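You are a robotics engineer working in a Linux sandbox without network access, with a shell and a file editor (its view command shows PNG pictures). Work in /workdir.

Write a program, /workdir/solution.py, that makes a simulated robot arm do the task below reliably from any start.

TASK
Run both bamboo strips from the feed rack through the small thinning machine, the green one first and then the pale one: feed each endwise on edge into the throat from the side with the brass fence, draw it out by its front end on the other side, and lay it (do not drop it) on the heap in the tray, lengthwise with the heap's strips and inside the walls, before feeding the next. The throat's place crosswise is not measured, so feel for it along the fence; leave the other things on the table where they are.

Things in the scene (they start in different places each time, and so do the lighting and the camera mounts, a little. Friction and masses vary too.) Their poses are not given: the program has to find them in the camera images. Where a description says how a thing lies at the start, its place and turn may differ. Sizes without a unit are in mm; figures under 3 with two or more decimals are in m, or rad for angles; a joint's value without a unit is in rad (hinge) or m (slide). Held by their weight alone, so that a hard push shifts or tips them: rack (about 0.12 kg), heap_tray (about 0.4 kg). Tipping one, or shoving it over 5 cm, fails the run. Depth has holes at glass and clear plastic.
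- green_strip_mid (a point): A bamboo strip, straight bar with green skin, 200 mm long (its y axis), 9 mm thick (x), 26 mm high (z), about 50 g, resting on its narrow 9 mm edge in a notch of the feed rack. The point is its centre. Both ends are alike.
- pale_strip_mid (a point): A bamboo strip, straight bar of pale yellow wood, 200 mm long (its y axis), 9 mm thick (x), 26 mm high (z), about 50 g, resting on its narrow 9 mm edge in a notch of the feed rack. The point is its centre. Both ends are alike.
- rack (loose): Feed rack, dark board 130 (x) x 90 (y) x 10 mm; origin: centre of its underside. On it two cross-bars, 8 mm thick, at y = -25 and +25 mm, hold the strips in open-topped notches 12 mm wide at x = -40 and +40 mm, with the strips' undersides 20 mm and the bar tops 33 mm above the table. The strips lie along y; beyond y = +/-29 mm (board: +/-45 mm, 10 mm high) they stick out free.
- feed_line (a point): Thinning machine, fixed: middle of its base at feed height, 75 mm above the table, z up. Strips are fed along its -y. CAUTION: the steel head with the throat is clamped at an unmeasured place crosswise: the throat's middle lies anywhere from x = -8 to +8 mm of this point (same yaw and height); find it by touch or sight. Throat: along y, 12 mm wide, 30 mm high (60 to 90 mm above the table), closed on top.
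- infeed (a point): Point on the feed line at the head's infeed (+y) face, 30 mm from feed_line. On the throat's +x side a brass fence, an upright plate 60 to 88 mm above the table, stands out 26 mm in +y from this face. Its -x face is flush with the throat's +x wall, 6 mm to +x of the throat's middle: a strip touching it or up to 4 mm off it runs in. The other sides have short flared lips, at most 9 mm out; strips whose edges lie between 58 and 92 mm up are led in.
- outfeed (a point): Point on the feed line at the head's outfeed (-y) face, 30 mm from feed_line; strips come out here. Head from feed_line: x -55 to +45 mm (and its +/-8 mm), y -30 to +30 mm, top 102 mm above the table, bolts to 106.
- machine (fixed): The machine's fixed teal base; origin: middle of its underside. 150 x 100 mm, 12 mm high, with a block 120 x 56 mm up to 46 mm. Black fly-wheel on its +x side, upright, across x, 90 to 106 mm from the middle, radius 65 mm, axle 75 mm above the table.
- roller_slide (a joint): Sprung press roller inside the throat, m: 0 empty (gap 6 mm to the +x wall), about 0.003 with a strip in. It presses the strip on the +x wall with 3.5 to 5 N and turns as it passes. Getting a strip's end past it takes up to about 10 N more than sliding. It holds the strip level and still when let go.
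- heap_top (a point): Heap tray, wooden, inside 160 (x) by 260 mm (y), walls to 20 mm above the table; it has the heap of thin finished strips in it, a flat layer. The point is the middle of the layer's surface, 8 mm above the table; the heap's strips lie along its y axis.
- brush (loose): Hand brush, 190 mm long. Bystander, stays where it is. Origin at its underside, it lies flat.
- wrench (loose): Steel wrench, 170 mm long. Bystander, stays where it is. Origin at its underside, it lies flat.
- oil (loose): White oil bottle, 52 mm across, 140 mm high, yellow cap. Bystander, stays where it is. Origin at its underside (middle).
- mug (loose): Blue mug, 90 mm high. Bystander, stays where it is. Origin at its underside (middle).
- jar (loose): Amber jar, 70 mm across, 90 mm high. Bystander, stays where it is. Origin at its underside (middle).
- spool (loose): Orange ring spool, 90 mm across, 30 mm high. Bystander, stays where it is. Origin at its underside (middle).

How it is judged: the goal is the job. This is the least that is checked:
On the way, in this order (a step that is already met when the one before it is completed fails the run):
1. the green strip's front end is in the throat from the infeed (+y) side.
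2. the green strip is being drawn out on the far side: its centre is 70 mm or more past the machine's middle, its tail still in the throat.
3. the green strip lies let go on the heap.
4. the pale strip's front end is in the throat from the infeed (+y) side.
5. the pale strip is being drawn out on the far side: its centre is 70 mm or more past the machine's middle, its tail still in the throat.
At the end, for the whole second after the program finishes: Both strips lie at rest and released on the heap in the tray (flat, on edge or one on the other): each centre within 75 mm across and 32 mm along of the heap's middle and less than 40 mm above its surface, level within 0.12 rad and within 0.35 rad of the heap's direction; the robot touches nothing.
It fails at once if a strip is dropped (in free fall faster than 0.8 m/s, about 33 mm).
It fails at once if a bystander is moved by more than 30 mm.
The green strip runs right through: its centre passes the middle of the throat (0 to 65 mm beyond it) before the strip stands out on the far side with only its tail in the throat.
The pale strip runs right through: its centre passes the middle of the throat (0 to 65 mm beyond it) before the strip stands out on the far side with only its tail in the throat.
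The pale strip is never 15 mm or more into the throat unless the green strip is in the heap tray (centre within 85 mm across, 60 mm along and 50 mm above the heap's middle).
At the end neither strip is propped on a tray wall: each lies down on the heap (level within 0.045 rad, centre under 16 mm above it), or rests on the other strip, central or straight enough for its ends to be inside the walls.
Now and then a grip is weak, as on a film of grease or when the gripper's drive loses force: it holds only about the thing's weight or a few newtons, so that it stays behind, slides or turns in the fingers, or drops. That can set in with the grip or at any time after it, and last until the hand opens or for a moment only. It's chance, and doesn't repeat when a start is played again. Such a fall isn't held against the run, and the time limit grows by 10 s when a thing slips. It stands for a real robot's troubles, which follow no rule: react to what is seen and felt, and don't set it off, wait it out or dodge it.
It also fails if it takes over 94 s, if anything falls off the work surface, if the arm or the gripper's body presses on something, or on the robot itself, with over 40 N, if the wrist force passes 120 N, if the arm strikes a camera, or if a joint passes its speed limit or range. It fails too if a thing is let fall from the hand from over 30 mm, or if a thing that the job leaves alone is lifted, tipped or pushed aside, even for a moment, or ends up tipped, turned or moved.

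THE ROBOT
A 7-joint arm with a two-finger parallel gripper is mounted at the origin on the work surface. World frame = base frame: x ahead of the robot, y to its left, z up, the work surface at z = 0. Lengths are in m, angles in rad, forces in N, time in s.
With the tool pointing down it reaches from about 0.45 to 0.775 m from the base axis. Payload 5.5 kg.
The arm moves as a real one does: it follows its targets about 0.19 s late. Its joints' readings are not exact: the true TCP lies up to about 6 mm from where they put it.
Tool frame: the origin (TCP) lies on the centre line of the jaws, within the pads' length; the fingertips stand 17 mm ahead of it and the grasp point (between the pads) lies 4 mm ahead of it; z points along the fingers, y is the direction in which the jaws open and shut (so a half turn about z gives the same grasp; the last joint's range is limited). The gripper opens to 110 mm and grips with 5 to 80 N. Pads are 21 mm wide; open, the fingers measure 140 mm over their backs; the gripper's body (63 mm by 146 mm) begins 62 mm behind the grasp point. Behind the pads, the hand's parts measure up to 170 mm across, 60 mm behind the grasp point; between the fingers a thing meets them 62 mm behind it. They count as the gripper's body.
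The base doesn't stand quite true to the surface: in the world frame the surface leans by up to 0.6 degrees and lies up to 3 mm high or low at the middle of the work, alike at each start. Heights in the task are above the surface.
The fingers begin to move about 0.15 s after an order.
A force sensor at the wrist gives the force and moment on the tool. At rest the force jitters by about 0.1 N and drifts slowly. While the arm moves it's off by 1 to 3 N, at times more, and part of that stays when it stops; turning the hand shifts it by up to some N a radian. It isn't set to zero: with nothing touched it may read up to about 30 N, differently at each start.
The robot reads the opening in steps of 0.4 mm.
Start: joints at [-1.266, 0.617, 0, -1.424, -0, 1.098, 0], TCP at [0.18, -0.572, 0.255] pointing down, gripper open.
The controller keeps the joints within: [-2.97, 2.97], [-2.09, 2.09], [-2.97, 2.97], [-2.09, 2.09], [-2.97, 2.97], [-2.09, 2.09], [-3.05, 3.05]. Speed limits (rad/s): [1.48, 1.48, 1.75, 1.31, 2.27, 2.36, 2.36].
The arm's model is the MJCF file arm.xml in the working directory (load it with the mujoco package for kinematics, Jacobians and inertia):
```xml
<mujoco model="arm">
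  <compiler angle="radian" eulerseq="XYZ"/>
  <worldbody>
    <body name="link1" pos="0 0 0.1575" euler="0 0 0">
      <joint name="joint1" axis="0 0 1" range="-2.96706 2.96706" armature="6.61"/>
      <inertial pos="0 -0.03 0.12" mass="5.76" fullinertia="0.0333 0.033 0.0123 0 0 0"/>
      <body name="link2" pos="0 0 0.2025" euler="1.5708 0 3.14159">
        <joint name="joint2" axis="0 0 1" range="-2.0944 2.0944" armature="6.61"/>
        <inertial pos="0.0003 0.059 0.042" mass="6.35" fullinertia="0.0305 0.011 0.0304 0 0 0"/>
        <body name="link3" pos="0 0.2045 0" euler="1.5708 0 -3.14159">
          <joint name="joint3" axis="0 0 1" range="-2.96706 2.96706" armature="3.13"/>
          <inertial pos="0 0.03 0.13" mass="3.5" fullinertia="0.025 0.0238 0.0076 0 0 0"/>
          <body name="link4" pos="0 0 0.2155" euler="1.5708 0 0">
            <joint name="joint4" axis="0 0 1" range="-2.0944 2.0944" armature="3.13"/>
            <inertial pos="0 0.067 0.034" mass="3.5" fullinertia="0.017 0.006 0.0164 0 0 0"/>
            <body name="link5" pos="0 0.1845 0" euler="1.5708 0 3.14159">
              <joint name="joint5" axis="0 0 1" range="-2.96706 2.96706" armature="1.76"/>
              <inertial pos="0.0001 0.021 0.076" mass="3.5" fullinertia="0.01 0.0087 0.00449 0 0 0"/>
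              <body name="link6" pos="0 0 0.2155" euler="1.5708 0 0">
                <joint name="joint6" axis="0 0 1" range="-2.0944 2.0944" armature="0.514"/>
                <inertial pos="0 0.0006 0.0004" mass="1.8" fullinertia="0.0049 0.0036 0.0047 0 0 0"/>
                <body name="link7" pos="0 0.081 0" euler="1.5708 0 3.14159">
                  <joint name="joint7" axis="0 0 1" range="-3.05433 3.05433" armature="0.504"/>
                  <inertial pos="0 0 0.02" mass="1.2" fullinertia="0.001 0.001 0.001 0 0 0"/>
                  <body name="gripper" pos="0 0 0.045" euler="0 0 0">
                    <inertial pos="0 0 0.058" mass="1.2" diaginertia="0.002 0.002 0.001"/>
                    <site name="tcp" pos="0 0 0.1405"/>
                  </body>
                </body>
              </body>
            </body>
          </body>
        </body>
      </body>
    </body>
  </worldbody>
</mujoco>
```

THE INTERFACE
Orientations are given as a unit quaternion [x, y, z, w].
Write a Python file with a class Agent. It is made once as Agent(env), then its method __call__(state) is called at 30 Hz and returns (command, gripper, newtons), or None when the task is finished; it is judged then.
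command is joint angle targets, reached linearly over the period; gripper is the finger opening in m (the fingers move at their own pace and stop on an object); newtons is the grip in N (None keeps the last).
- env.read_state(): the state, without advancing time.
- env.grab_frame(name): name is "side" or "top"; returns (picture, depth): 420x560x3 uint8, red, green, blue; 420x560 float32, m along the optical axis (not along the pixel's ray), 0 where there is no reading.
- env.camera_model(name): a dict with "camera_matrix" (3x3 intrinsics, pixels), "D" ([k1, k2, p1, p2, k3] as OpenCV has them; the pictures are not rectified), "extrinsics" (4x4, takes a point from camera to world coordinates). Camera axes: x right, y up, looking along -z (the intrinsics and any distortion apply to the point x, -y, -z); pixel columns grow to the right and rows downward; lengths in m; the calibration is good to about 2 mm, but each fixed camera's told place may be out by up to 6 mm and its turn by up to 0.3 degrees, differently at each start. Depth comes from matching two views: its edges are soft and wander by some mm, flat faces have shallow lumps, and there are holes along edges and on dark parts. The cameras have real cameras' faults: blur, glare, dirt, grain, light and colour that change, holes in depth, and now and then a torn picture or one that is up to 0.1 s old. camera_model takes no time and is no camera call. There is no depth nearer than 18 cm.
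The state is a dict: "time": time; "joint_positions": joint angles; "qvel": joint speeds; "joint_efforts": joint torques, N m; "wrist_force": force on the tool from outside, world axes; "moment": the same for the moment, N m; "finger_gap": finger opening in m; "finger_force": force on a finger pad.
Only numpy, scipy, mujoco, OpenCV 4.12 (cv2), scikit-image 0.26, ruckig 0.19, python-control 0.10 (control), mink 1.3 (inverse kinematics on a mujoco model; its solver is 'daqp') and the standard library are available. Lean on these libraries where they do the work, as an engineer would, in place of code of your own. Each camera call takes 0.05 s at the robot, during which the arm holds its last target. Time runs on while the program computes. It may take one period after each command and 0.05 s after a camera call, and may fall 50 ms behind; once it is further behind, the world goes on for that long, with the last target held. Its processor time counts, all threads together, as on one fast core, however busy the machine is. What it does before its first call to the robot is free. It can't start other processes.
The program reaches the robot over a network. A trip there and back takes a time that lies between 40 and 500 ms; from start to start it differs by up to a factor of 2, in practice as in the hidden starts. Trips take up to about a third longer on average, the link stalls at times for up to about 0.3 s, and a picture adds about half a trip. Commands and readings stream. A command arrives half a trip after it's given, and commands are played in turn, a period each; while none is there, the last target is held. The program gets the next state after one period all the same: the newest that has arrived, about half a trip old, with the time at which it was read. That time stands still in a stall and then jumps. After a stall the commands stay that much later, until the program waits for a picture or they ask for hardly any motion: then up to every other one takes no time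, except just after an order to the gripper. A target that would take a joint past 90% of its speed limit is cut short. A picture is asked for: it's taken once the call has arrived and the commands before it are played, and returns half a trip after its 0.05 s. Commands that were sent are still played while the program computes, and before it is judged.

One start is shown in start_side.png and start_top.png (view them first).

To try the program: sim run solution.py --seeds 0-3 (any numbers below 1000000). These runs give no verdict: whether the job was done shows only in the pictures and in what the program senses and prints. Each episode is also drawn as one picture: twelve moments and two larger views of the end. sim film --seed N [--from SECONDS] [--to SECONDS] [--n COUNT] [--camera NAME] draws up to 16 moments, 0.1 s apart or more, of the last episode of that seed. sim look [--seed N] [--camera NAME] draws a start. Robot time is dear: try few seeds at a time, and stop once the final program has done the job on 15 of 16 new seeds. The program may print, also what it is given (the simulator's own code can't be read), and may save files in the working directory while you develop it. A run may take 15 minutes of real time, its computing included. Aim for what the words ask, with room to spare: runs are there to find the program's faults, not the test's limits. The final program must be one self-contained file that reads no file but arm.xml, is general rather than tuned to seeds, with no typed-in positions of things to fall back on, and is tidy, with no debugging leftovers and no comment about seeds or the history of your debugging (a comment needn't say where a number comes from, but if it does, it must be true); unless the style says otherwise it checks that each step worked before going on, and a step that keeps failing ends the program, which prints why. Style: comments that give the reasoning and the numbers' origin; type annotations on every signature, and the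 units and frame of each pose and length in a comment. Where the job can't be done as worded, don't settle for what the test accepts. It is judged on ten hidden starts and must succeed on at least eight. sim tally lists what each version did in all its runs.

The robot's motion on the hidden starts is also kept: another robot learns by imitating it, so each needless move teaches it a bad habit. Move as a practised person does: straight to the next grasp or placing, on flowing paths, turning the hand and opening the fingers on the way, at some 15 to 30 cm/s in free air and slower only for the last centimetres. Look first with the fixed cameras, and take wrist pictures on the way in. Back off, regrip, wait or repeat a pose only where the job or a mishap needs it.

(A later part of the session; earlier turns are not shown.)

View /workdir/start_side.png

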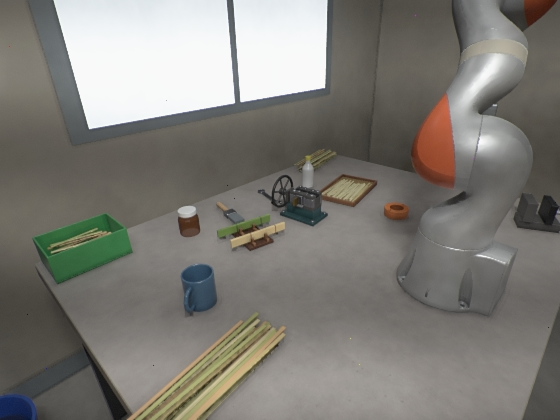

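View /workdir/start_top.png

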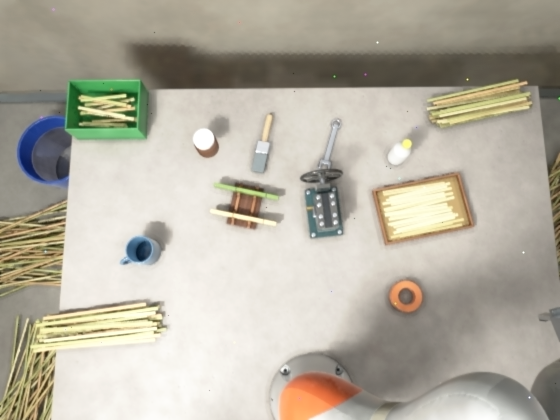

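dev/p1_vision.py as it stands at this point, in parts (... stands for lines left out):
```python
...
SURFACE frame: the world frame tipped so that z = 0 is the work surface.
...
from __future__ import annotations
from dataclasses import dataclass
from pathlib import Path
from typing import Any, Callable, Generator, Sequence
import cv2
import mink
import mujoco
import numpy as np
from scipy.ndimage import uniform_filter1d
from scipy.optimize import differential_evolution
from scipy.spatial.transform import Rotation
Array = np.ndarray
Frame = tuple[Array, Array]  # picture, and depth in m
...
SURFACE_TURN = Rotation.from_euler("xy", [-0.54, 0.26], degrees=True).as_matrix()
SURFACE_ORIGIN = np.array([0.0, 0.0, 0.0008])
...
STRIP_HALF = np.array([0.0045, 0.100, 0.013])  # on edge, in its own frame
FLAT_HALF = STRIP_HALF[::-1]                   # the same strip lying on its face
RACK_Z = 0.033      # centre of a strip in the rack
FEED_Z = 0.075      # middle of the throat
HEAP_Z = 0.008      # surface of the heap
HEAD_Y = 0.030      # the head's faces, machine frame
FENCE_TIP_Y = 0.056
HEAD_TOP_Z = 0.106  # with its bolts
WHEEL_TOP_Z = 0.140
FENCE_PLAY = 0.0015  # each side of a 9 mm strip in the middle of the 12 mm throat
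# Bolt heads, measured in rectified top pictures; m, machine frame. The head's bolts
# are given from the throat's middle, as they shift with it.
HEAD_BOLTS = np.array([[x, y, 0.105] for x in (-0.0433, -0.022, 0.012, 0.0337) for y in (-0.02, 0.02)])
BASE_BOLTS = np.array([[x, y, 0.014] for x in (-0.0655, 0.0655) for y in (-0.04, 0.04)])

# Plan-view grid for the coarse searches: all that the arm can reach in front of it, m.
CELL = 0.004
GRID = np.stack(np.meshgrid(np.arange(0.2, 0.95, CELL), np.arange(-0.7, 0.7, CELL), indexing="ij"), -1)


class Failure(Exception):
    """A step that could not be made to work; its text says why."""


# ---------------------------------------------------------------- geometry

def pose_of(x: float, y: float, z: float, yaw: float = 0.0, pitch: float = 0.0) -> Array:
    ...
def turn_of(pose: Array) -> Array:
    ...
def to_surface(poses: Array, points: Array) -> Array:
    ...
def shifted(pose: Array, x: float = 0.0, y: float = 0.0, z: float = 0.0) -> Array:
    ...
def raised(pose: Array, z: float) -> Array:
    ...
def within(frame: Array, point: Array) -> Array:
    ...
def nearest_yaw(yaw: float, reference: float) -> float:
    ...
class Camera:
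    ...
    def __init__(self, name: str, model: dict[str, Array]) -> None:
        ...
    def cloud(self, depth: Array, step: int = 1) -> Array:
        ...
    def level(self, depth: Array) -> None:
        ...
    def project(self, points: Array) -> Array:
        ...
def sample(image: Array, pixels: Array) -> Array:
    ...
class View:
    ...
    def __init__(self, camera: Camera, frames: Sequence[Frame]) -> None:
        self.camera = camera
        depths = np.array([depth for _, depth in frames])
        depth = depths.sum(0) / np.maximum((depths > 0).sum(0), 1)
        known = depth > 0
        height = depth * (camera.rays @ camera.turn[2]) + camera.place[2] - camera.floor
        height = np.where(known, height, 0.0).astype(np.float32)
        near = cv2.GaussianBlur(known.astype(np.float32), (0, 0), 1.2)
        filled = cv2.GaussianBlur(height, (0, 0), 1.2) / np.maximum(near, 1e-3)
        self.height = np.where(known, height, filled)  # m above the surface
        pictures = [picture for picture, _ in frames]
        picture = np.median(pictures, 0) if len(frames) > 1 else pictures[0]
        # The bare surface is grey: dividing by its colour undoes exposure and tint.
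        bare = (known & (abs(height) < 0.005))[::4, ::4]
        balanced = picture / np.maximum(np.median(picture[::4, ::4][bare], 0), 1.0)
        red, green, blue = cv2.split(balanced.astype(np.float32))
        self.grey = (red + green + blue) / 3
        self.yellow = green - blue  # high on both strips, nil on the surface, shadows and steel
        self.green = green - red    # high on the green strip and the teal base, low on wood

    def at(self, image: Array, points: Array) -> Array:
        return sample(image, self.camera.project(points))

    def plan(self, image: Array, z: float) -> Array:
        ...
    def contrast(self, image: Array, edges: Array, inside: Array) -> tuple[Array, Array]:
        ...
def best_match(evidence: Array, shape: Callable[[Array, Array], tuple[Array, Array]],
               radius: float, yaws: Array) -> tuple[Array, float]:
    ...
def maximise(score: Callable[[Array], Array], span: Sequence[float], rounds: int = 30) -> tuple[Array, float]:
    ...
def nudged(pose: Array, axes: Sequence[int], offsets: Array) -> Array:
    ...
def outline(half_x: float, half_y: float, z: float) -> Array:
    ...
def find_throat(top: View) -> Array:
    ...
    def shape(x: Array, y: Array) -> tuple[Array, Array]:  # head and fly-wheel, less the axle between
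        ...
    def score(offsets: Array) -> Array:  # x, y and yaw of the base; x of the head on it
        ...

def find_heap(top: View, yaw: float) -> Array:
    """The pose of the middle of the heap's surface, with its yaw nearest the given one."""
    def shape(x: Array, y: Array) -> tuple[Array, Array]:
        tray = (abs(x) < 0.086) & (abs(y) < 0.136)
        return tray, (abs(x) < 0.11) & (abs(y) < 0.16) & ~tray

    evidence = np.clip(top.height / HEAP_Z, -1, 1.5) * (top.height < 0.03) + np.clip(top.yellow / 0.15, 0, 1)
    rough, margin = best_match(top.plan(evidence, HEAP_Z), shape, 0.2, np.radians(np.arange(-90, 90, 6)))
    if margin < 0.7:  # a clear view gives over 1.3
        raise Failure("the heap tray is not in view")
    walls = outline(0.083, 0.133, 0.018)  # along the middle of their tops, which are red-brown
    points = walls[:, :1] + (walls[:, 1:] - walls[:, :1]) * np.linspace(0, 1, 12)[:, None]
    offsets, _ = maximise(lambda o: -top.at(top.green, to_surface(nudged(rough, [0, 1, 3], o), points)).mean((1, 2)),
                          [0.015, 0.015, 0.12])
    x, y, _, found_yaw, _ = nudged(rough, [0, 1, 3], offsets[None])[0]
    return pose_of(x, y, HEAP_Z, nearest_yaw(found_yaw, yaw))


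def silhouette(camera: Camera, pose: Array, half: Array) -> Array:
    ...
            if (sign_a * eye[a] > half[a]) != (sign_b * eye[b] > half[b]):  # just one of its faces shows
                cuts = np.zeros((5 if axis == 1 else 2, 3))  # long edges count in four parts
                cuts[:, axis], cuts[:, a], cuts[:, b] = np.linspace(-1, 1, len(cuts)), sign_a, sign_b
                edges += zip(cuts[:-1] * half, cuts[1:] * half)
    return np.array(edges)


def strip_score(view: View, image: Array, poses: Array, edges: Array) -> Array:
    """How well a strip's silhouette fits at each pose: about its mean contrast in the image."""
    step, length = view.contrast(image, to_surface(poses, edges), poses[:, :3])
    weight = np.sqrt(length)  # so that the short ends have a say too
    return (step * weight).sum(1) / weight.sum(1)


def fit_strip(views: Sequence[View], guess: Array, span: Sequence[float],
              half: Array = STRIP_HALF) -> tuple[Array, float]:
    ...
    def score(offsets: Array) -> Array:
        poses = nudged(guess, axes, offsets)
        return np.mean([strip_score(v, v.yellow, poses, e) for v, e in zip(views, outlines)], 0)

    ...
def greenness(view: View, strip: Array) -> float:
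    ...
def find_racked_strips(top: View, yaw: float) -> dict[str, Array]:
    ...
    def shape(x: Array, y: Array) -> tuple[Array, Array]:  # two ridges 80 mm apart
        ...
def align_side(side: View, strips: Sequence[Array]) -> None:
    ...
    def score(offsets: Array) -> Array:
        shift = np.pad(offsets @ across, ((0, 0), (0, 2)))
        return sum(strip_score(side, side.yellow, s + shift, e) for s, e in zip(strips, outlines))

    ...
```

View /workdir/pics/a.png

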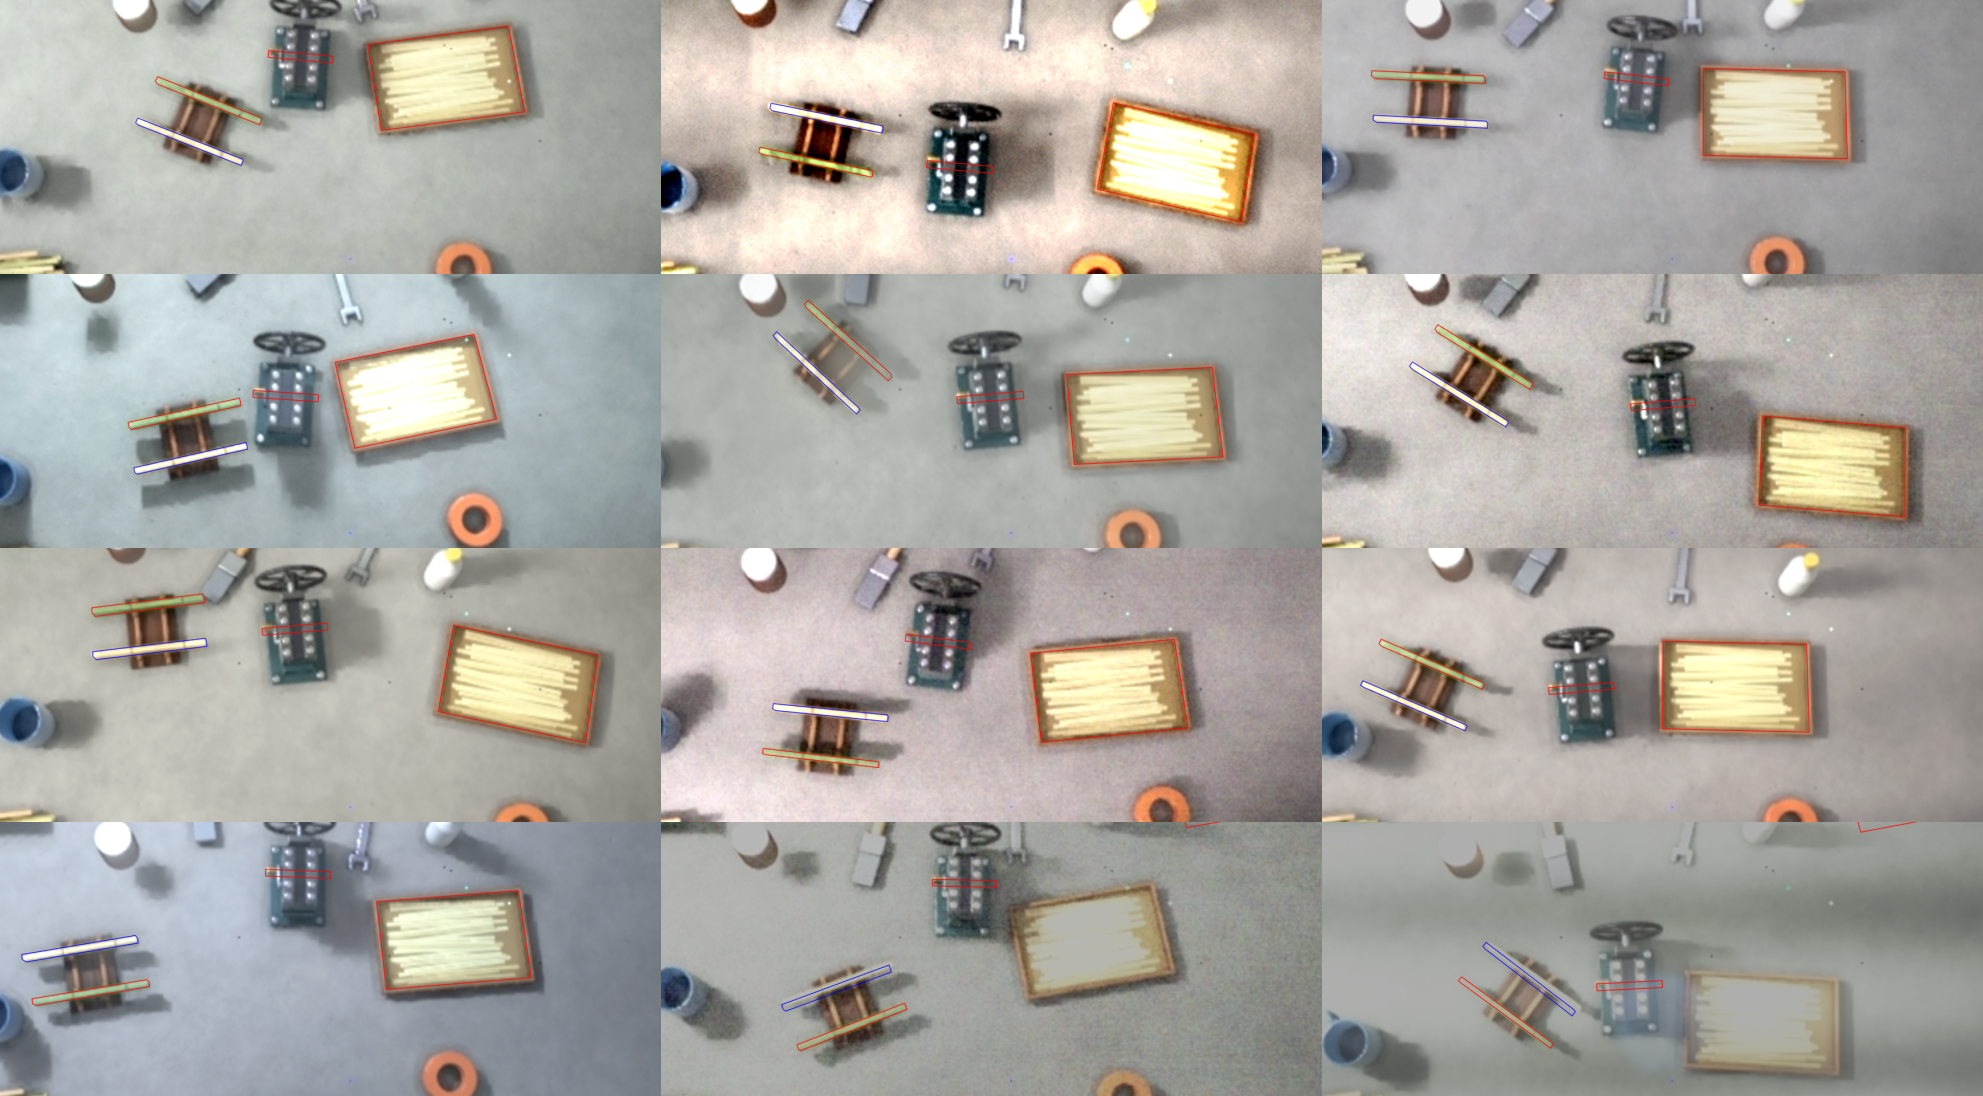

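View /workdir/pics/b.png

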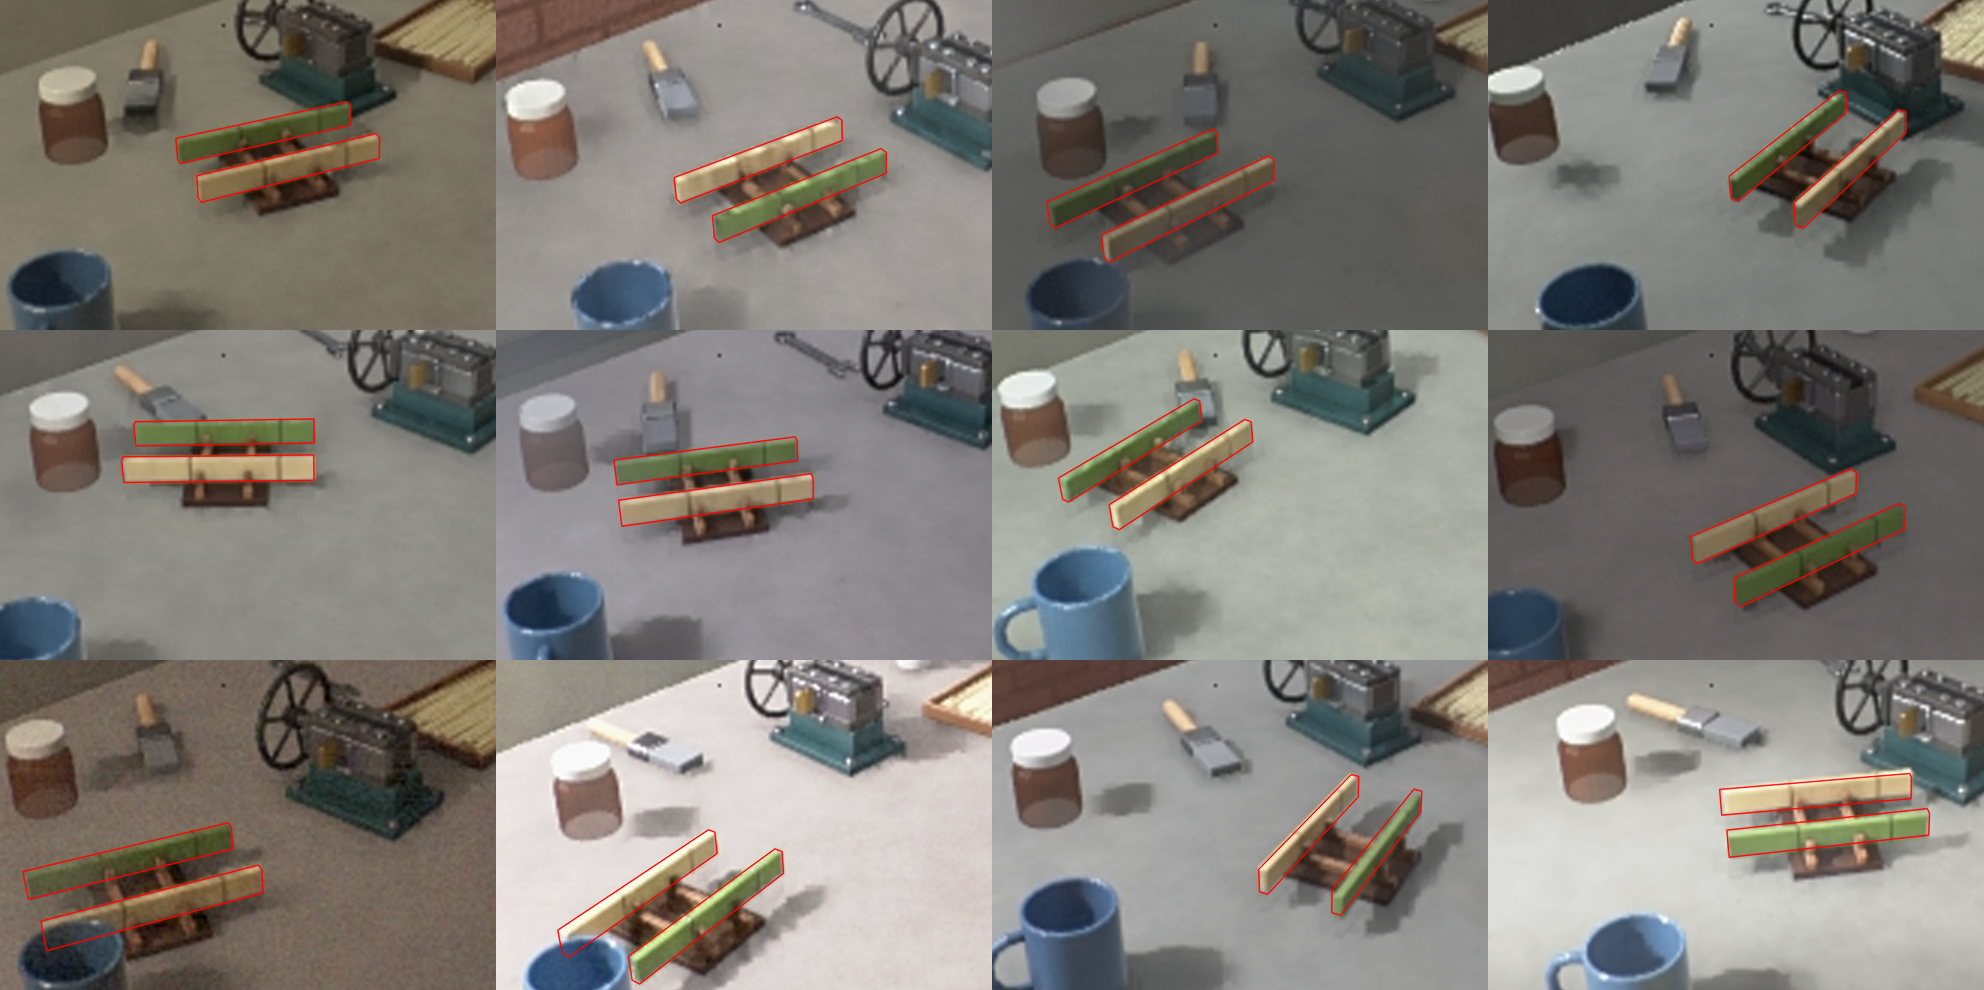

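```bash
cd /workdir; cat > dev/t2.py <<'E'
import sys,pickle,glob,time;sys.path.insert(0,"dev")
from p1_vision import *
np.set_printoptions(precision=2,suppress=True,linewidth=200)
for f in ["data/p8_6194.pkl","data/p9_6200.pkl","data/p0_926.pkl"]:
    d=pickle.load(open(f,"rb"));c=Camera("top",d["top_m"]);c.level(d["top"][0][1]);V=View(c,d["top"])
    st=find_racked_strips(V,0)
    for n,p in st.items():
        x,y=np.meshgrid(np.arange(-21,22,3)*1e-3,np.r_[np.linspace(-.09,-.05,10),np.linspace(.05,.09,10)]);P=to_surface(p[None],np.dstack([x,y,x*0+.013]))
        im=d["top"][0][0].astype(np.float32);print(f,n)
        for I in(im[...,0],im[...,1],im[...,2],V.yellow*100,V.height*1e3):print(V.at(np.ascontiguousarray(I),P)[0].mean(0).round())
E
python dev/t2.py
```

```text
data/p8_6194.pkl green
[183. 198. 204. 200. 189. 196. 221. 231. 228. 215. 211. 212. 214. 214. 215.]
[185. 200. 207. 205. 198. 209. 237. 247. 241. 225. 217. 216. 216. 216. 218.]
[176. 190. 194. 184. 165. 164. 182. 191. 193. 190. 194. 201. 206. 208. 210.]
[ 1.  2.  3.  6. 12. 18. 22. 22. 19. 13.  8.  4.  2.  1.  0.]
[ 2.  3.  4.  6. 12. 21. 29. 32. 28. 19. 10.  3.  0. -1. -1.]
data/p8_6194.pkl pale
[167. 173. 186. 198. 200. 198. 211. 243. 255. 255. 254. 241. 224. 223. 226.]
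[168. 174. 188. 199. 199. 196. 207. 240. 254. 255. 253. 239. 223. 222. 226.]
[161. 165. 178. 188. 186. 178. 187. 218. 237. 241. 241. 228. 213. 214. 219.]
[1. 1. 2. 2. 3. 5. 6. 6. 4. 3. 2. 2. 2. 1. 1.]
[-2. -2. -2. -1.  1.  6. 13. 23. 31. 32. 25. 13.  6.  2.  0.]
data/p9_6200.pkl green
[218. 216. 214. 212. 212. 224. 236. 237. 224. 197. 191. 196. 202. 208. 216.]
[222. 219. 218. 217. 219. 233. 247. 248. 234. 206. 197. 200. 204. 210. 218.]
[214. 211. 208. 204. 199. 205. 212. 212. 201. 181. 180. 189. 196. 203. 210.]
[-1. -0.  1.  2.  5.  9. 11. 12. 11.  8.  5.  3.  1.  1.  0.]
[ 1.  1.  2.  5. 12. 20. 28. 30. 25. 16.  9.  4.  1.  0.  1.]
data/p9_6200.pkl pale
[227. 226. 225. 223. 221. 220. 223. 232. 248. 255. 252. 241. 229. 204. 197.]
[228. 228. 226. 225. 222. 221. 223. 232. 247. 255. 252. 241. 229. 205. 199.]
[221. 220. 219. 217. 214. 212. 213. 222. 238. 246. 243. 231. 217. 193. 188.]
[0. 0. 0. 1. 1. 2. 2. 3. 3. 2. 2. 2. 3. 3. 3.]
[ 1.  0.  0.  1.  2.  4.  9. 16. 23. 28. 26. 19.  9.  3.  1.]
data/p0_926.pkl green
[162. 159. 152. 146. 145. 151. 159. 158. 145. 135. 140. 149. 159. 167. 175.]
[166. 164. 159. 156. 161. 172. 184. 181. 164. 149. 149. 155. 164. 172. 180.]
[159. 156. 147. 137. 131. 130. 135. 134. 126. 122. 132. 145. 157. 165. 173.]
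[-0.  1.  3.  8. 15. 22. 26. 25. 20. 13.  6.  2.  0. -0. -1.]
[-1. -0.  3. 11. 21. 29. 33. 30. 22. 12.  5.  1.  0.  0. -1.]
data/p0_926.pkl pale
[163. 162. 161. 158. 166. 199. 232. 238. 218. 164. 141. 148. 154. 158. 163.]
[166. 165. 163. 158. 163. 193. 223. 228. 209. 158. 138. 147. 155. 160. 165.]
[159. 157. 153. 144. 143. 165. 189. 193. 178. 134. 122. 137. 147. 153. 159.]
[-0.  0.  1.  4.  8. 13. 16. 17. 15. 11.  7.  3.  1.  0. -0.]
[-1.  0.  3.  8. 17. 26. 32. 32. 27. 16.  8.  3.  1. -0. -0.]
```

```bash
cd /workdir; python - <<'E'
s=open("dev/p1_vision.py").read()
s=s.replace('''low on wood

''','''low on wood
        # From above a strip is also a ridge, which still shows when its colour is blown out.
        # At this weight a racked strip's ridge counts about as much as its colour.
        self.strip = self.yellow + (5 * np.clip(self.height, 0, 0.09) if camera.name == "top" else 0)

''',1)
s=s.replace('''def strip_score(view: View, image: Array, poses''','''def strip_score(view: View, poses''').replace("view.contrast(image, to_surface(poses, edges)","view.contrast(view.strip, to_surface(poses, edges)").replace("strip_score(v, v.yellow,","strip_score(v,").replace("strip_score(side, side.yellow,","strip_score(side,").replace("about its mean contrast in the image","its mean contrast")
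s=s.replace('''    evidence = np.clip(top.height / HEAP_Z, -1, 1.5) * (top.height < 0.03) + np.clip(top.yellow / 0.15, 0, 1)
''','''    # Low and of wood colour. Things over 30 mm high, such as the bundles of canes, count against.
    evidence = np.where(top.height < 0.03, np.clip(top.height / HEAP_Z, -1, 1.5) + np.clip(top.yellow / 0.15, 0, 1), -1)
''')
s=s.replace('''    rough, margin = best_match(top.plan(evidence, HEAP_Z), shape''','''    rough, margin = best_match(top.plan(evidence, HEAP_Z) * WORK_AREA, shape''')
s=s.replace('''indexing="ij"), -1)
''','''indexing="ij"), -1)
WORK_AREA = np.linalg.norm(GRID, axis=-1) < 0.92  # the arm's reach and half a tray
''')
open("dev/p1_vision.py","w").write(s)
E
OMP_NUM_THREADS=1 python dev/t1.py | grep -v "^m0.8. m0\|^m0.7. m0" | sed 's/single.*strips//'
cat > dev/p2_motion.py <<'E'


# ---------------------------------------------------------------- the arm

PERIOD = 1 / 30
FAST = 0.28          # m/s in free air
ACCELERATION = 0.9   # m/s^2
TURN_LENGTH = 0.2    # m per rad: a turn takes as long as the swing of a held strip's far end
GRASP_AHEAD = 0.004  # m from the TCP to the grasp point
METRIC = np.array([1.0, 1.0, 1.0, TURN_LENGTH, TURN_LENGTH])


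@dataclass
class Leg:
    """A straight stretch of the hand's path."""
    to: Array             # the pose it ends at
    speed: float = FAST   # m/s
    corner: float = 0.0   # m before its end at which the path starts to bend into the next leg


def timed_path(start: Array, legs: Sequence[Leg]) -> Array:
    """Hand poses, one a period, along the legs from rest to rest, with the corners rounded."""
    corners = np.array([start] + [leg.to for leg in legs]) * METRIC
    lengths = np.maximum(np.linalg.norm(np.diff(corners, axis=0), axis=1), 1e-9)
    ways = np.diff(corners, axis=0) / lengths[:, None]
    points, limits, used = [corners[:1]], [[0.0]], 0.0
    for i, leg in enumerate(legs):
        last = i == len(legs) - 1
        cut = 0.0 if last else min(leg.corner, lengths[i] - used)
        cut_next = 0.0 if last else min(leg.corner, lengths[i + 1] * 0.6)
        count = int((lengths[i] - used - cut) / 0.001) + 2
        points.append(np.linspace(points[-1][-1], corners[i + 1] - cut * ways[i], count + 1)[1:])
        limits.append(np.full(count, leg.speed))
        if not last:  # a Bezier arc, taken slowly enough for its bend
            t = np.linspace(0, 1, 21)[1:, None]
            points.append(corners[i + 1] - (1 - t) ** 2 * cut * ways[i] + t ** 2 * cut_next * ways[i + 1])
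            bend = np.linalg.norm(ways[i + 1] - ways[i]) + 1e-6
            most = np.sqrt(ACCELERATION * (cut + cut_next + 0.001) / bend)
            limits.append(np.minimum(np.linspace(leg.speed, legs[i + 1].speed, 20), most))
        used = cut_next
    path, speed = np.vstack(points), np.concatenate(limits)
    speed[-1] = 0.0
    travel = np.r_[0.0, np.cumsum(np.linalg.norm(np.diff(path, axis=0), axis=1))]
    room = 2 * ACCELERATION * travel  # v^2 changes by at most this, forwards and backwards
    squared = np.minimum.accumulate(speed ** 2 - room) + room
    squared = np.minimum.accumulate((squared + room)[::-1])[::-1] - room
    speed = np.sqrt(np.maximum(squared, 1e-8))
    times = np.r_[0.0, np.cumsum(2 * np.diff(travel) / (speed[1:] + speed[:-1]))]
    ticks = np.arange(0, times[-1] + 2 * PERIOD, PERIOD)
    poses = np.stack([np.interp(ticks, times, column) for column in path.T], -1) / METRIC
    poses[:-1] = uniform_filter1d(poses, 3, axis=0, mode="nearest")[:-1]  # softens the jerk
    return poses


class Kinematics:
    """Converts between joint angles and hand poses."""

    def __init__(self, joints: Array) -> None:
        model = mujoco.MjModel.from_xml_path("arm.xml")
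        self.measured, self.commanded = mink.Configuration(model, joints), mink.Configuration(model, joints)
        self.tool = mink.FrameTask("tcp", "site", position_cost=1.0, orientation_cost=0.5)
        self.elbow = mink.PostureTask(model, cost=[0, 0, 0.05, 0, 0, 0, 0])  # the spare joint keeps it up
        self.elbow.set_target(np.zeros(7))
        # The tool's axes in the hand's frame: z down and y along +x or -x, whichever it starts nearer.
        jaws = self.measured.get_transform_frame_to_world("tcp", "site").rotation().as_matrix()[:, 1]
        sign = np.sign(jaws[0])
        self.tool_axes = np.array([[0.0, sign, 0.0], [sign, 0.0, 0.0], [0.0, 0.0, -1.0]])

    def pose(self, joints: Array) -> Array:
        self.measured.update(joints)
        tcp = self.measured.get_transform_frame_to_world("tcp", "site").as_matrix()
        turn = SURFACE_TURN.T @ tcp[:3, :3] @ self.tool_axes.T
        place = SURFACE_TURN.T @ (tcp[:3, 3] + GRASP_AHEAD * tcp[:3, 2] - SURFACE_ORIGIN)
        return pose_of(*place, np.arctan2(turn[1, 0], turn[0, 0]), np.arctan2(turn[2, 1], turn[2, 2]))

    def joints(self, pose: Array) -> Array:
        """Joint angles for a pose close to the last one asked for."""
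        turn = SURFACE_TURN @ turn_of(pose) @ self.tool_axes
        place = SURFACE_TURN @ pose[:3] + SURFACE_ORIGIN - GRASP_AHEAD * turn[:, 2]
        self.tool.set_target(mink.SE3.from_rotation_and_translation(mink.SO3.from_matrix(turn), place))
        for _ in range(2):
            step = mink.solve_ik(self.commanded, [self.tool, self.elbow], 1.0, "daqp", damping=1e-6)
            self.commanded.integrate_inplace(step, 1.0)
        return self.commanded.q.copy()
E
cat > dev/p3_probe.py <<'E'

class Agent:
    def __init__(s, env):
        s.env=env; s.top=Camera("top",env.camera_model("top")); s.side=Camera("side",env.camera_model("side"))
        s.state=env.read_state(); s.kin=Kinematics(s.state["joint_positions"]); s.target=s.kin.pose(s.state["joint_positions"])
        s.opening=.11; s.grip=60.; s.job=s.run(); s.phase=""
    def __call__(s,state):
        s.state=state; s.hand=s.kin.pose(state["joint_positions"]); s.force=SURFACE_TURN.T@state["wrist_force"]
        try: next(s.job)
        except StopIteration: return None
        return s.kin.joints(s.target),s.opening,s.grip
    def move(s,*legs):
        for p in timed_path(s.target,legs):
            s.target=p; yield
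    def wait(s,t):
        for _ in range(round(t*30)): yield
    def look(s,c): return View(c,[s.env.grab_frame(c.name)])
    def run(s):
        fr=[s.env.grab_frame("top") for _ in range(3)]; sf=s.env.grab_frame("side")
        s.top.level(fr[0][1]);s.side.level(sf[1]);V=View(s.top,fr);S=View(s.side,[sf])
        th=find_throat(V);hp=find_heap(V,th[3]);st=find_racked_strips(V,th[3]);align_side(S,list(st.values()));s.throat=th
        print(th,hp,st,s.target)
        g=shifted(st["green"],y=.065,z=.007); s.opening=.045
        s.phase="go"
        mid=raised(shifted(th,y=-.1),.21);mid[:2]*=max(1,.47/np.hypot(*mid[:2]))
        yield from s.move(Leg(mid,corner=.2),Leg(raised(g,.18),corner=.1),Leg(shifted(g,z=.025)),Leg(g,.08))
        yield from s.wait(.5); s.look(s.top); s.look(s.side)
        s.phase="close";s.opening=0; yield from s.wait(1.2)
        s.phase="lift";yield from s.move(Leg(raised(g,.082),.15)); yield from s.wait(.7)
        def H(x,y): return shifted(th,x,y+.165,.007)
        s.phase="carry";yield from s.move(Leg(H(-.012,.085),corner=.03),Leg(H(-.012,.047),.1)); yield from s.wait(.6)
        vs=[s.look(s.top),s.look(s.side)];e=shifted(s.hand,y=-.065,z=-.007);p,k=fit_strip(vs,e,[.015,.03,.015,.03,.15]);print("in hand",within(e,p)*1e3,np.degrees(p[3:]-e[3:]),k)
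        yield from s.wait(.3)
        s.phase="feel";f0=s.force.copy();x=-.012;ax=turn_of(th)[:,0]
        while x<.02 and (s.force-f0)@ax>-2.0:
            x+=.01/30;s.target=H(x,.047);yield
        xc=within(th,s.hand)[0];print("contact",xc,x);yield from s.wait(.5)
        s.phase="off";x=xc-.002;yield from s.move(Leg(H(x,.047),.02));yield from s.wait(.5)
        s.phase="push"
        for p in timed_path(s.target,[Leg(H(x,-.01),.03),Leg(H(x,-.092),.06)]):
            s.target=p;yield
            if np.linalg.norm(s.force-f0)>35: print("force");return
        yield from s.wait(.5);s.look(s.top); s.look(s.side)
        s.phase="open";s.opening=.036;yield from s.wait(.8)
        g=shifted(th,x,-.06,.007);s.phase="hop"
        yield from s.move(Leg(raised(s.target,.145),corner=.04),Leg(raised(g,.145),corner=.025),Leg(g,.12));yield from s.wait(.5);s.look(s.top); s.look(s.side)
        s.phase="close2";s.opening=0;yield from s.wait(1.)
        s.phase="pull";yield from s.move(Leg(shifted(g,y=-.17),.1));yield from s.wait(.5);s.look(s.top); s.look(s.side)
        s.phase="carry2";g=shifted(hp,-.025,-.068,.02);yield from s.move(Leg(raised(g,.082),corner=.03),Leg(shifted(g,z=.008),.12));yield from s.wait(.5);s.look(s.top); s.look(s.side)
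        s.phase="lay";f0=s.force.copy()
        while s.target[2]>g[2]-.008 and s.force[2]-f0[2]<4: s.target=shifted(s.target,z=-.01/30);yield
        print("down",s.hand[2]-g[2]);s.target=raised(s.target,s.hand[2]);yield from s.wait(.5)
        s.phase="open2";s.opening=.03;yield from s.wait(.7)
        s.phase="up";yield from s.move(Leg(raised(g,.15)));yield from s.wait(.3);s.look(s.top); s.look(s.side)
E
cat > dev/logger.py <<'E'

import pickle as _pk, os as _os, time as _tm, traceback as _tb
_Base=Agent
class _Env:
    def __init__(s,env,log): s.e=env;s.log=log;s.agent=None
    def read_state(s): return s.e.read_state()
    def camera_model(s,n): m=s.e.camera_model(n);s.log[n+"_m"]=m;return m
    def grab_frame(s,n):
        f=s.e.grab_frame(n);s.log["frames"].append((n,len(s.log["rows"]),f[0],f[1].astype(np.float32)));return f
class Agent(_Base):
    def __init__(s,env):
        s._log={"frames":[],"rows":[]};super().__init__(_Env(env,s._log));s._id=f"{int(_tm.time())%100000}_{_os.getpid()}";print("LOG",s._id)
    def _save(s):
        s._log["throat"]=getattr(s,"throat",None);_pk.dump(s._log,open(f"/workdir/logs/{s._id}.pkl","wb"))
    def __call__(s,st):
        try: r=super().__call__(st)
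        except Exception: _tb.print_exc();print(_tb.format_exc());r=None
        ph=getattr(s,"phase",None)
        if ph is None:
            g=s.job;n=[]
            while g is not None and hasattr(g,"gi_code"): n.append(g.gi_code.co_name);g=g.gi_yieldfrom
            ph="/".join(n[2:])
        s._log["rows"].append(dict(st,target=s.target.copy(),hand=s.hand.copy(),opening=s.opening,phase=ph))
        if r is None: s._save()
        return r
E
mkdir -p logs; cat dev/p1_vision.py dev/p2_motion.py dev/p3_probe.py dev/logger.py > dev/run.py; sim run dev/run.py --seeds 0-1
```

```text
m0.82 m1.76 m1.32 data/p0_926.pkl 0.56s [ 0.6131  0.0325  0.075  -0.0685  0.    ] [ 0.5962 -0.233   0.1526] side [-1.0187 -1.6259 -0.    ]
    [-0.0793  0.0061  0.    ] -0.12382391377238461 [0.13, -0.12]
       [ 0.1141  0.2849 -0.5918] -0.0014399093093851322 0.1943590352847567 0.029910564422607422
       [-0.6086 -1.2401  1.5671] 0.05553414555867525 0.11568132125152582 0.029458045959472656
m0.88 m1.68 m1.50 data/p10_6191.pkl 0.55s [ 0.4428 -0.0008  0.075  -0.0645  0.    ] [ 0.4699 -0.393  -0.1997] side [-6.0141 -0.4697  0.    ]
    [ 0.0809 -0.0008  0.    ] 0.15922808812865585 [0.27, -0.14]
       [ 0.0154 -0.1581  0.2268] 0.023878382225524103 0.2706474817701662 0.0294954776763916
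       [ 0.1277  0.5581 -0.8977] 0.12382702557483098 0.19652689167144716 0.029388427734375
m0.85 m1.67 m1.27 data/p11_6196.pkl 0.55s [ 0.5732 -0.0287  0.075  -0.0912  0.    ] [ 0.5303 -0.2858  0.0012] side [ 5.4744 -1.4276 -0.    ]
    [-0.0803 -0.0067  0.    ] 1.041813239679787 [0.12, -0.03]
       [ 0.1388  0.5557 -0.5691] 0.15164733685264167 0.18164186818840516 0.029894113540649414
       [-0.3226 -0.385   0.5141] -0.3609680356036474 0.12952730581645083 0.03011322021484375
m0.84 m1.61 m1.45 data/p1_925.pkl 0.56s [ 0.5127  0.0365  0.075  -0.0898  0.    ] [ 0.5312 -0.1993  0.1825] side [-1.2951  3.4904  0.    ]
    [-0.08    0.0056  0.    ] -0.44655568240247984 [0.13, -0.17]
       [0. 0. 0.] 0.0 0.2048213637198521 0.02970600128173828
       [-0.1632  0.0747  0.7972] 0.609633048582023 0.15900952822576847 0.029709815979003906
m0.86 m1.64 m1.11 data/p2_920.pkl 0.54s [ 0.5132 -0.0454  0.075   0.0734  0.    ] [ 0.4918 -0.3213  0.0428] side [-4.4225 -2.1918  0.    ]
    [-0.0793  0.0035  0.    ] 1.1705078671446136 [0.06, -0.08]
       [0.0503 2.0236 0.0693] -0.038551335129194717 0.17788508426499675 0.030900239944458008
       [ 0.0364 -1.7636 -0.5294] -0.5233360328029343 0.13149382326184786 0.03005218505859375
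m0.86 m1.56 m1.42 data/p3_924.pkl 0.55s [ 0.5054 -0.0658  0.075   0.1018  0.    ] [ 0.4117 -0.3781 -0.0645] side [ 0.5361 -3.3063  0.    ]
    [-0.0808 -0.0006  0.    ] 0.21274226442858316 [0.18, -0.09]
       [ 0.1655 -0.1134 -0.6359] 0.16840660056850884 0.2189355361863749 0.028197050094604492
       [-0.1141  0.1105  0.1069] 0.039799612414298684 0.1751601899597517 0.02940845489501953
m0.84 m1.75 m1.31 data/p4_4954.pkl 0.54s [0.5815 0.0399 0.075  0.112  0.    ] [ 0.5104 -0.3598 -0.1852] side [ 5.6051  0.8472 -0.    ]
    [-0.08    0.0059  0.    ] 0.6793367778018238 [0.13, -0.09]
       [ 0.2288 -0.0362 -0.1126] -0.030772558208866384 0.1766670077527117 0.030083417892456055
       [-0.0215  0.1254  0.1737] 0.04242600983952482 0.1285262339573978 0.029752254486083984
m0.81 m1.63 m1.41 data/p5_4953.pkl 0.54s [ 0.5698  0.0475  0.075  -0.1174  0.    ] [ 0.4996 -0.2574  0.1097] side [-1.3465  1.899  -0.    ]
    [ 0.0803 -0.0071  0.    ] -0.6240726504130498 [0.16, -0.08]
       [-0.0129 -0.0186 -0.1706] 1.0239343919593942 0.2041211281443561 0.02800607681274414
       [ 0.1917 -0.1886 -0.5781] 0.5941434234288094 0.1713338576948838 0.027880430221557617
m0.86 m1.78 m1.40 data/p6_4952.pkl 0.53s [0.4862 0.0909 0.075  0.0929 0.    ] [ 0.5047 -0.184  -0.0134] side [-0.9889  2.2293  0.    ]
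    [-0.0796 -0.0046  0.    ] -0.4682738346526058 [0.17, -0.06]
       [ 0.034  -0.4998 -0.2803] -0.1268199243251981 0.1955627892065191 0.02838301658630371
       [-0.2062  0.7204  0.1068] -0.005252627437141883 0.13726402240686628 0.02847456932067871
m0.83 m1.67 m1.41 data/p7_4951.pkl 0.54s [ 0.6301  0.0065  0.075  -0.0486  0.    ] [ 0.5237 -0.2743  0.0674] side [-1.7644  0.2151  0.    ]
    [0.0804 0.0099 0.    ] -0.23884462675952567 [0.15, -0.1]
       [-0.0067  0.0054  0.0627] 0.042308922066466366 0.1884909481161684 0.028208255767822266
       [ 0.0811 -1.19   -2.0277] -0.08414539728607853 0.13521925508498125 0.028339862823486328
m0.83 m1.27 m1.01 data/p8_6194.pkl 0.53s [ 0.6298  0.0007  0.075  -0.0531  0.    ] [ 0.5365 -0.2275  0.1499] side [-2.2975 -0.7016 -0.    ]
    [ 0.0791 -0.0129  0.    ] 1.471660895536511 [0.06, -0.01]
       [-0.1961 -0.3717  0.3328] 0.5420151719481403 0.16715336558996624 0.02843022346496582
       [ 0.6674  2.0789 -1.0986] 0.16779808872245955 0.10772691726155814 0.02835679054260254
m0.84 m1.10 m0.84 data/p9_6200.pkl 0.52s [0.444  0.013  0.075  0.0417 0.    ] [ 0.3864 -0.2234 -0.0552] side [5.0125 4.1971 0.    ]
    [ 0.0781 -0.0039  0.    ] 0.15358851954324973 [0.01, -0.03]
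       [0.0385 0.0614 0.099 ] 0.335595546391178 0.15152723217275282 0.0300750732421875
       [-0.1459  0.5728  0.0058] -0.462248682936614 0.09196609873105431 0.029994964599609375
seed 0: ran (32.19 s, 0.6 s of it while the program computed)
  peaks (forces smoothed over 0.04 s; joint_speed as a share of its limit): {'wrist_N': 42.39, 'joint_speed': 0.65}
  printed:
    LOG 25144_13042
    [ 0.5138436  -0.04537913  0.075       0.07594315  0.        ] [ 0.49233366 -0.32121385  0.008       0.04156594  0.        ] {'green': array([ 0.62992416,  0.20185002,  0.033     , -0.74153247,  0.        ]), 'pale': array([ 0.570423  ,  0.25492053,  0.033     , -0.758227  ,  0.        ])} [ 0.17892587 -0.57468581  0.24511833  0.30474547  0.00603354]
    in hand [ 4.89785114 -4.4149056   2.92693359] [-0.26395831  0.19283075] 0.0962840790923937
    contact -0.0026404396395141865 -6.396792817664476e-18
    down 0.00022188135085032465
seed 1: ran (32.07 s, 0.61 s of it while the program computed)
  peaks (forces smoothed over 0.04 s; joint_speed as a share of its limit): {'wrist_N': 57.13, 'joint_speed': 0.41}
  printed:
    LOG 25144_13043
    [ 0.51170856  0.03697191  0.075      -0.08952632  0.        ] [ 0.53020579 -0.1991967   0.008       0.18710852  0.        ] {'green': array([0.49341891, 0.21446726, 0.033     , 0.19771159, 0.        ]), 'pale': array([0.41399322, 0.20311913, 0.033     , 0.20703675, 0.        ])} [ 0.17892514 -0.57468397  0.24511694  0.30474812  0.00604056]
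    in hand [-1.85443118  0.31376449 -1.01254043] [-0.08286327 -0.52868141] 0.11443147325222724
    contact 0.004270528045299355 0.0069999999999999915
    down -1.0806690681677139e-05
seed 0 drawn, picture: /workdir/pics/film_14_0.png
seed 1 drawn, picture: /workdir/pics/film_14_1.png
2 run
```

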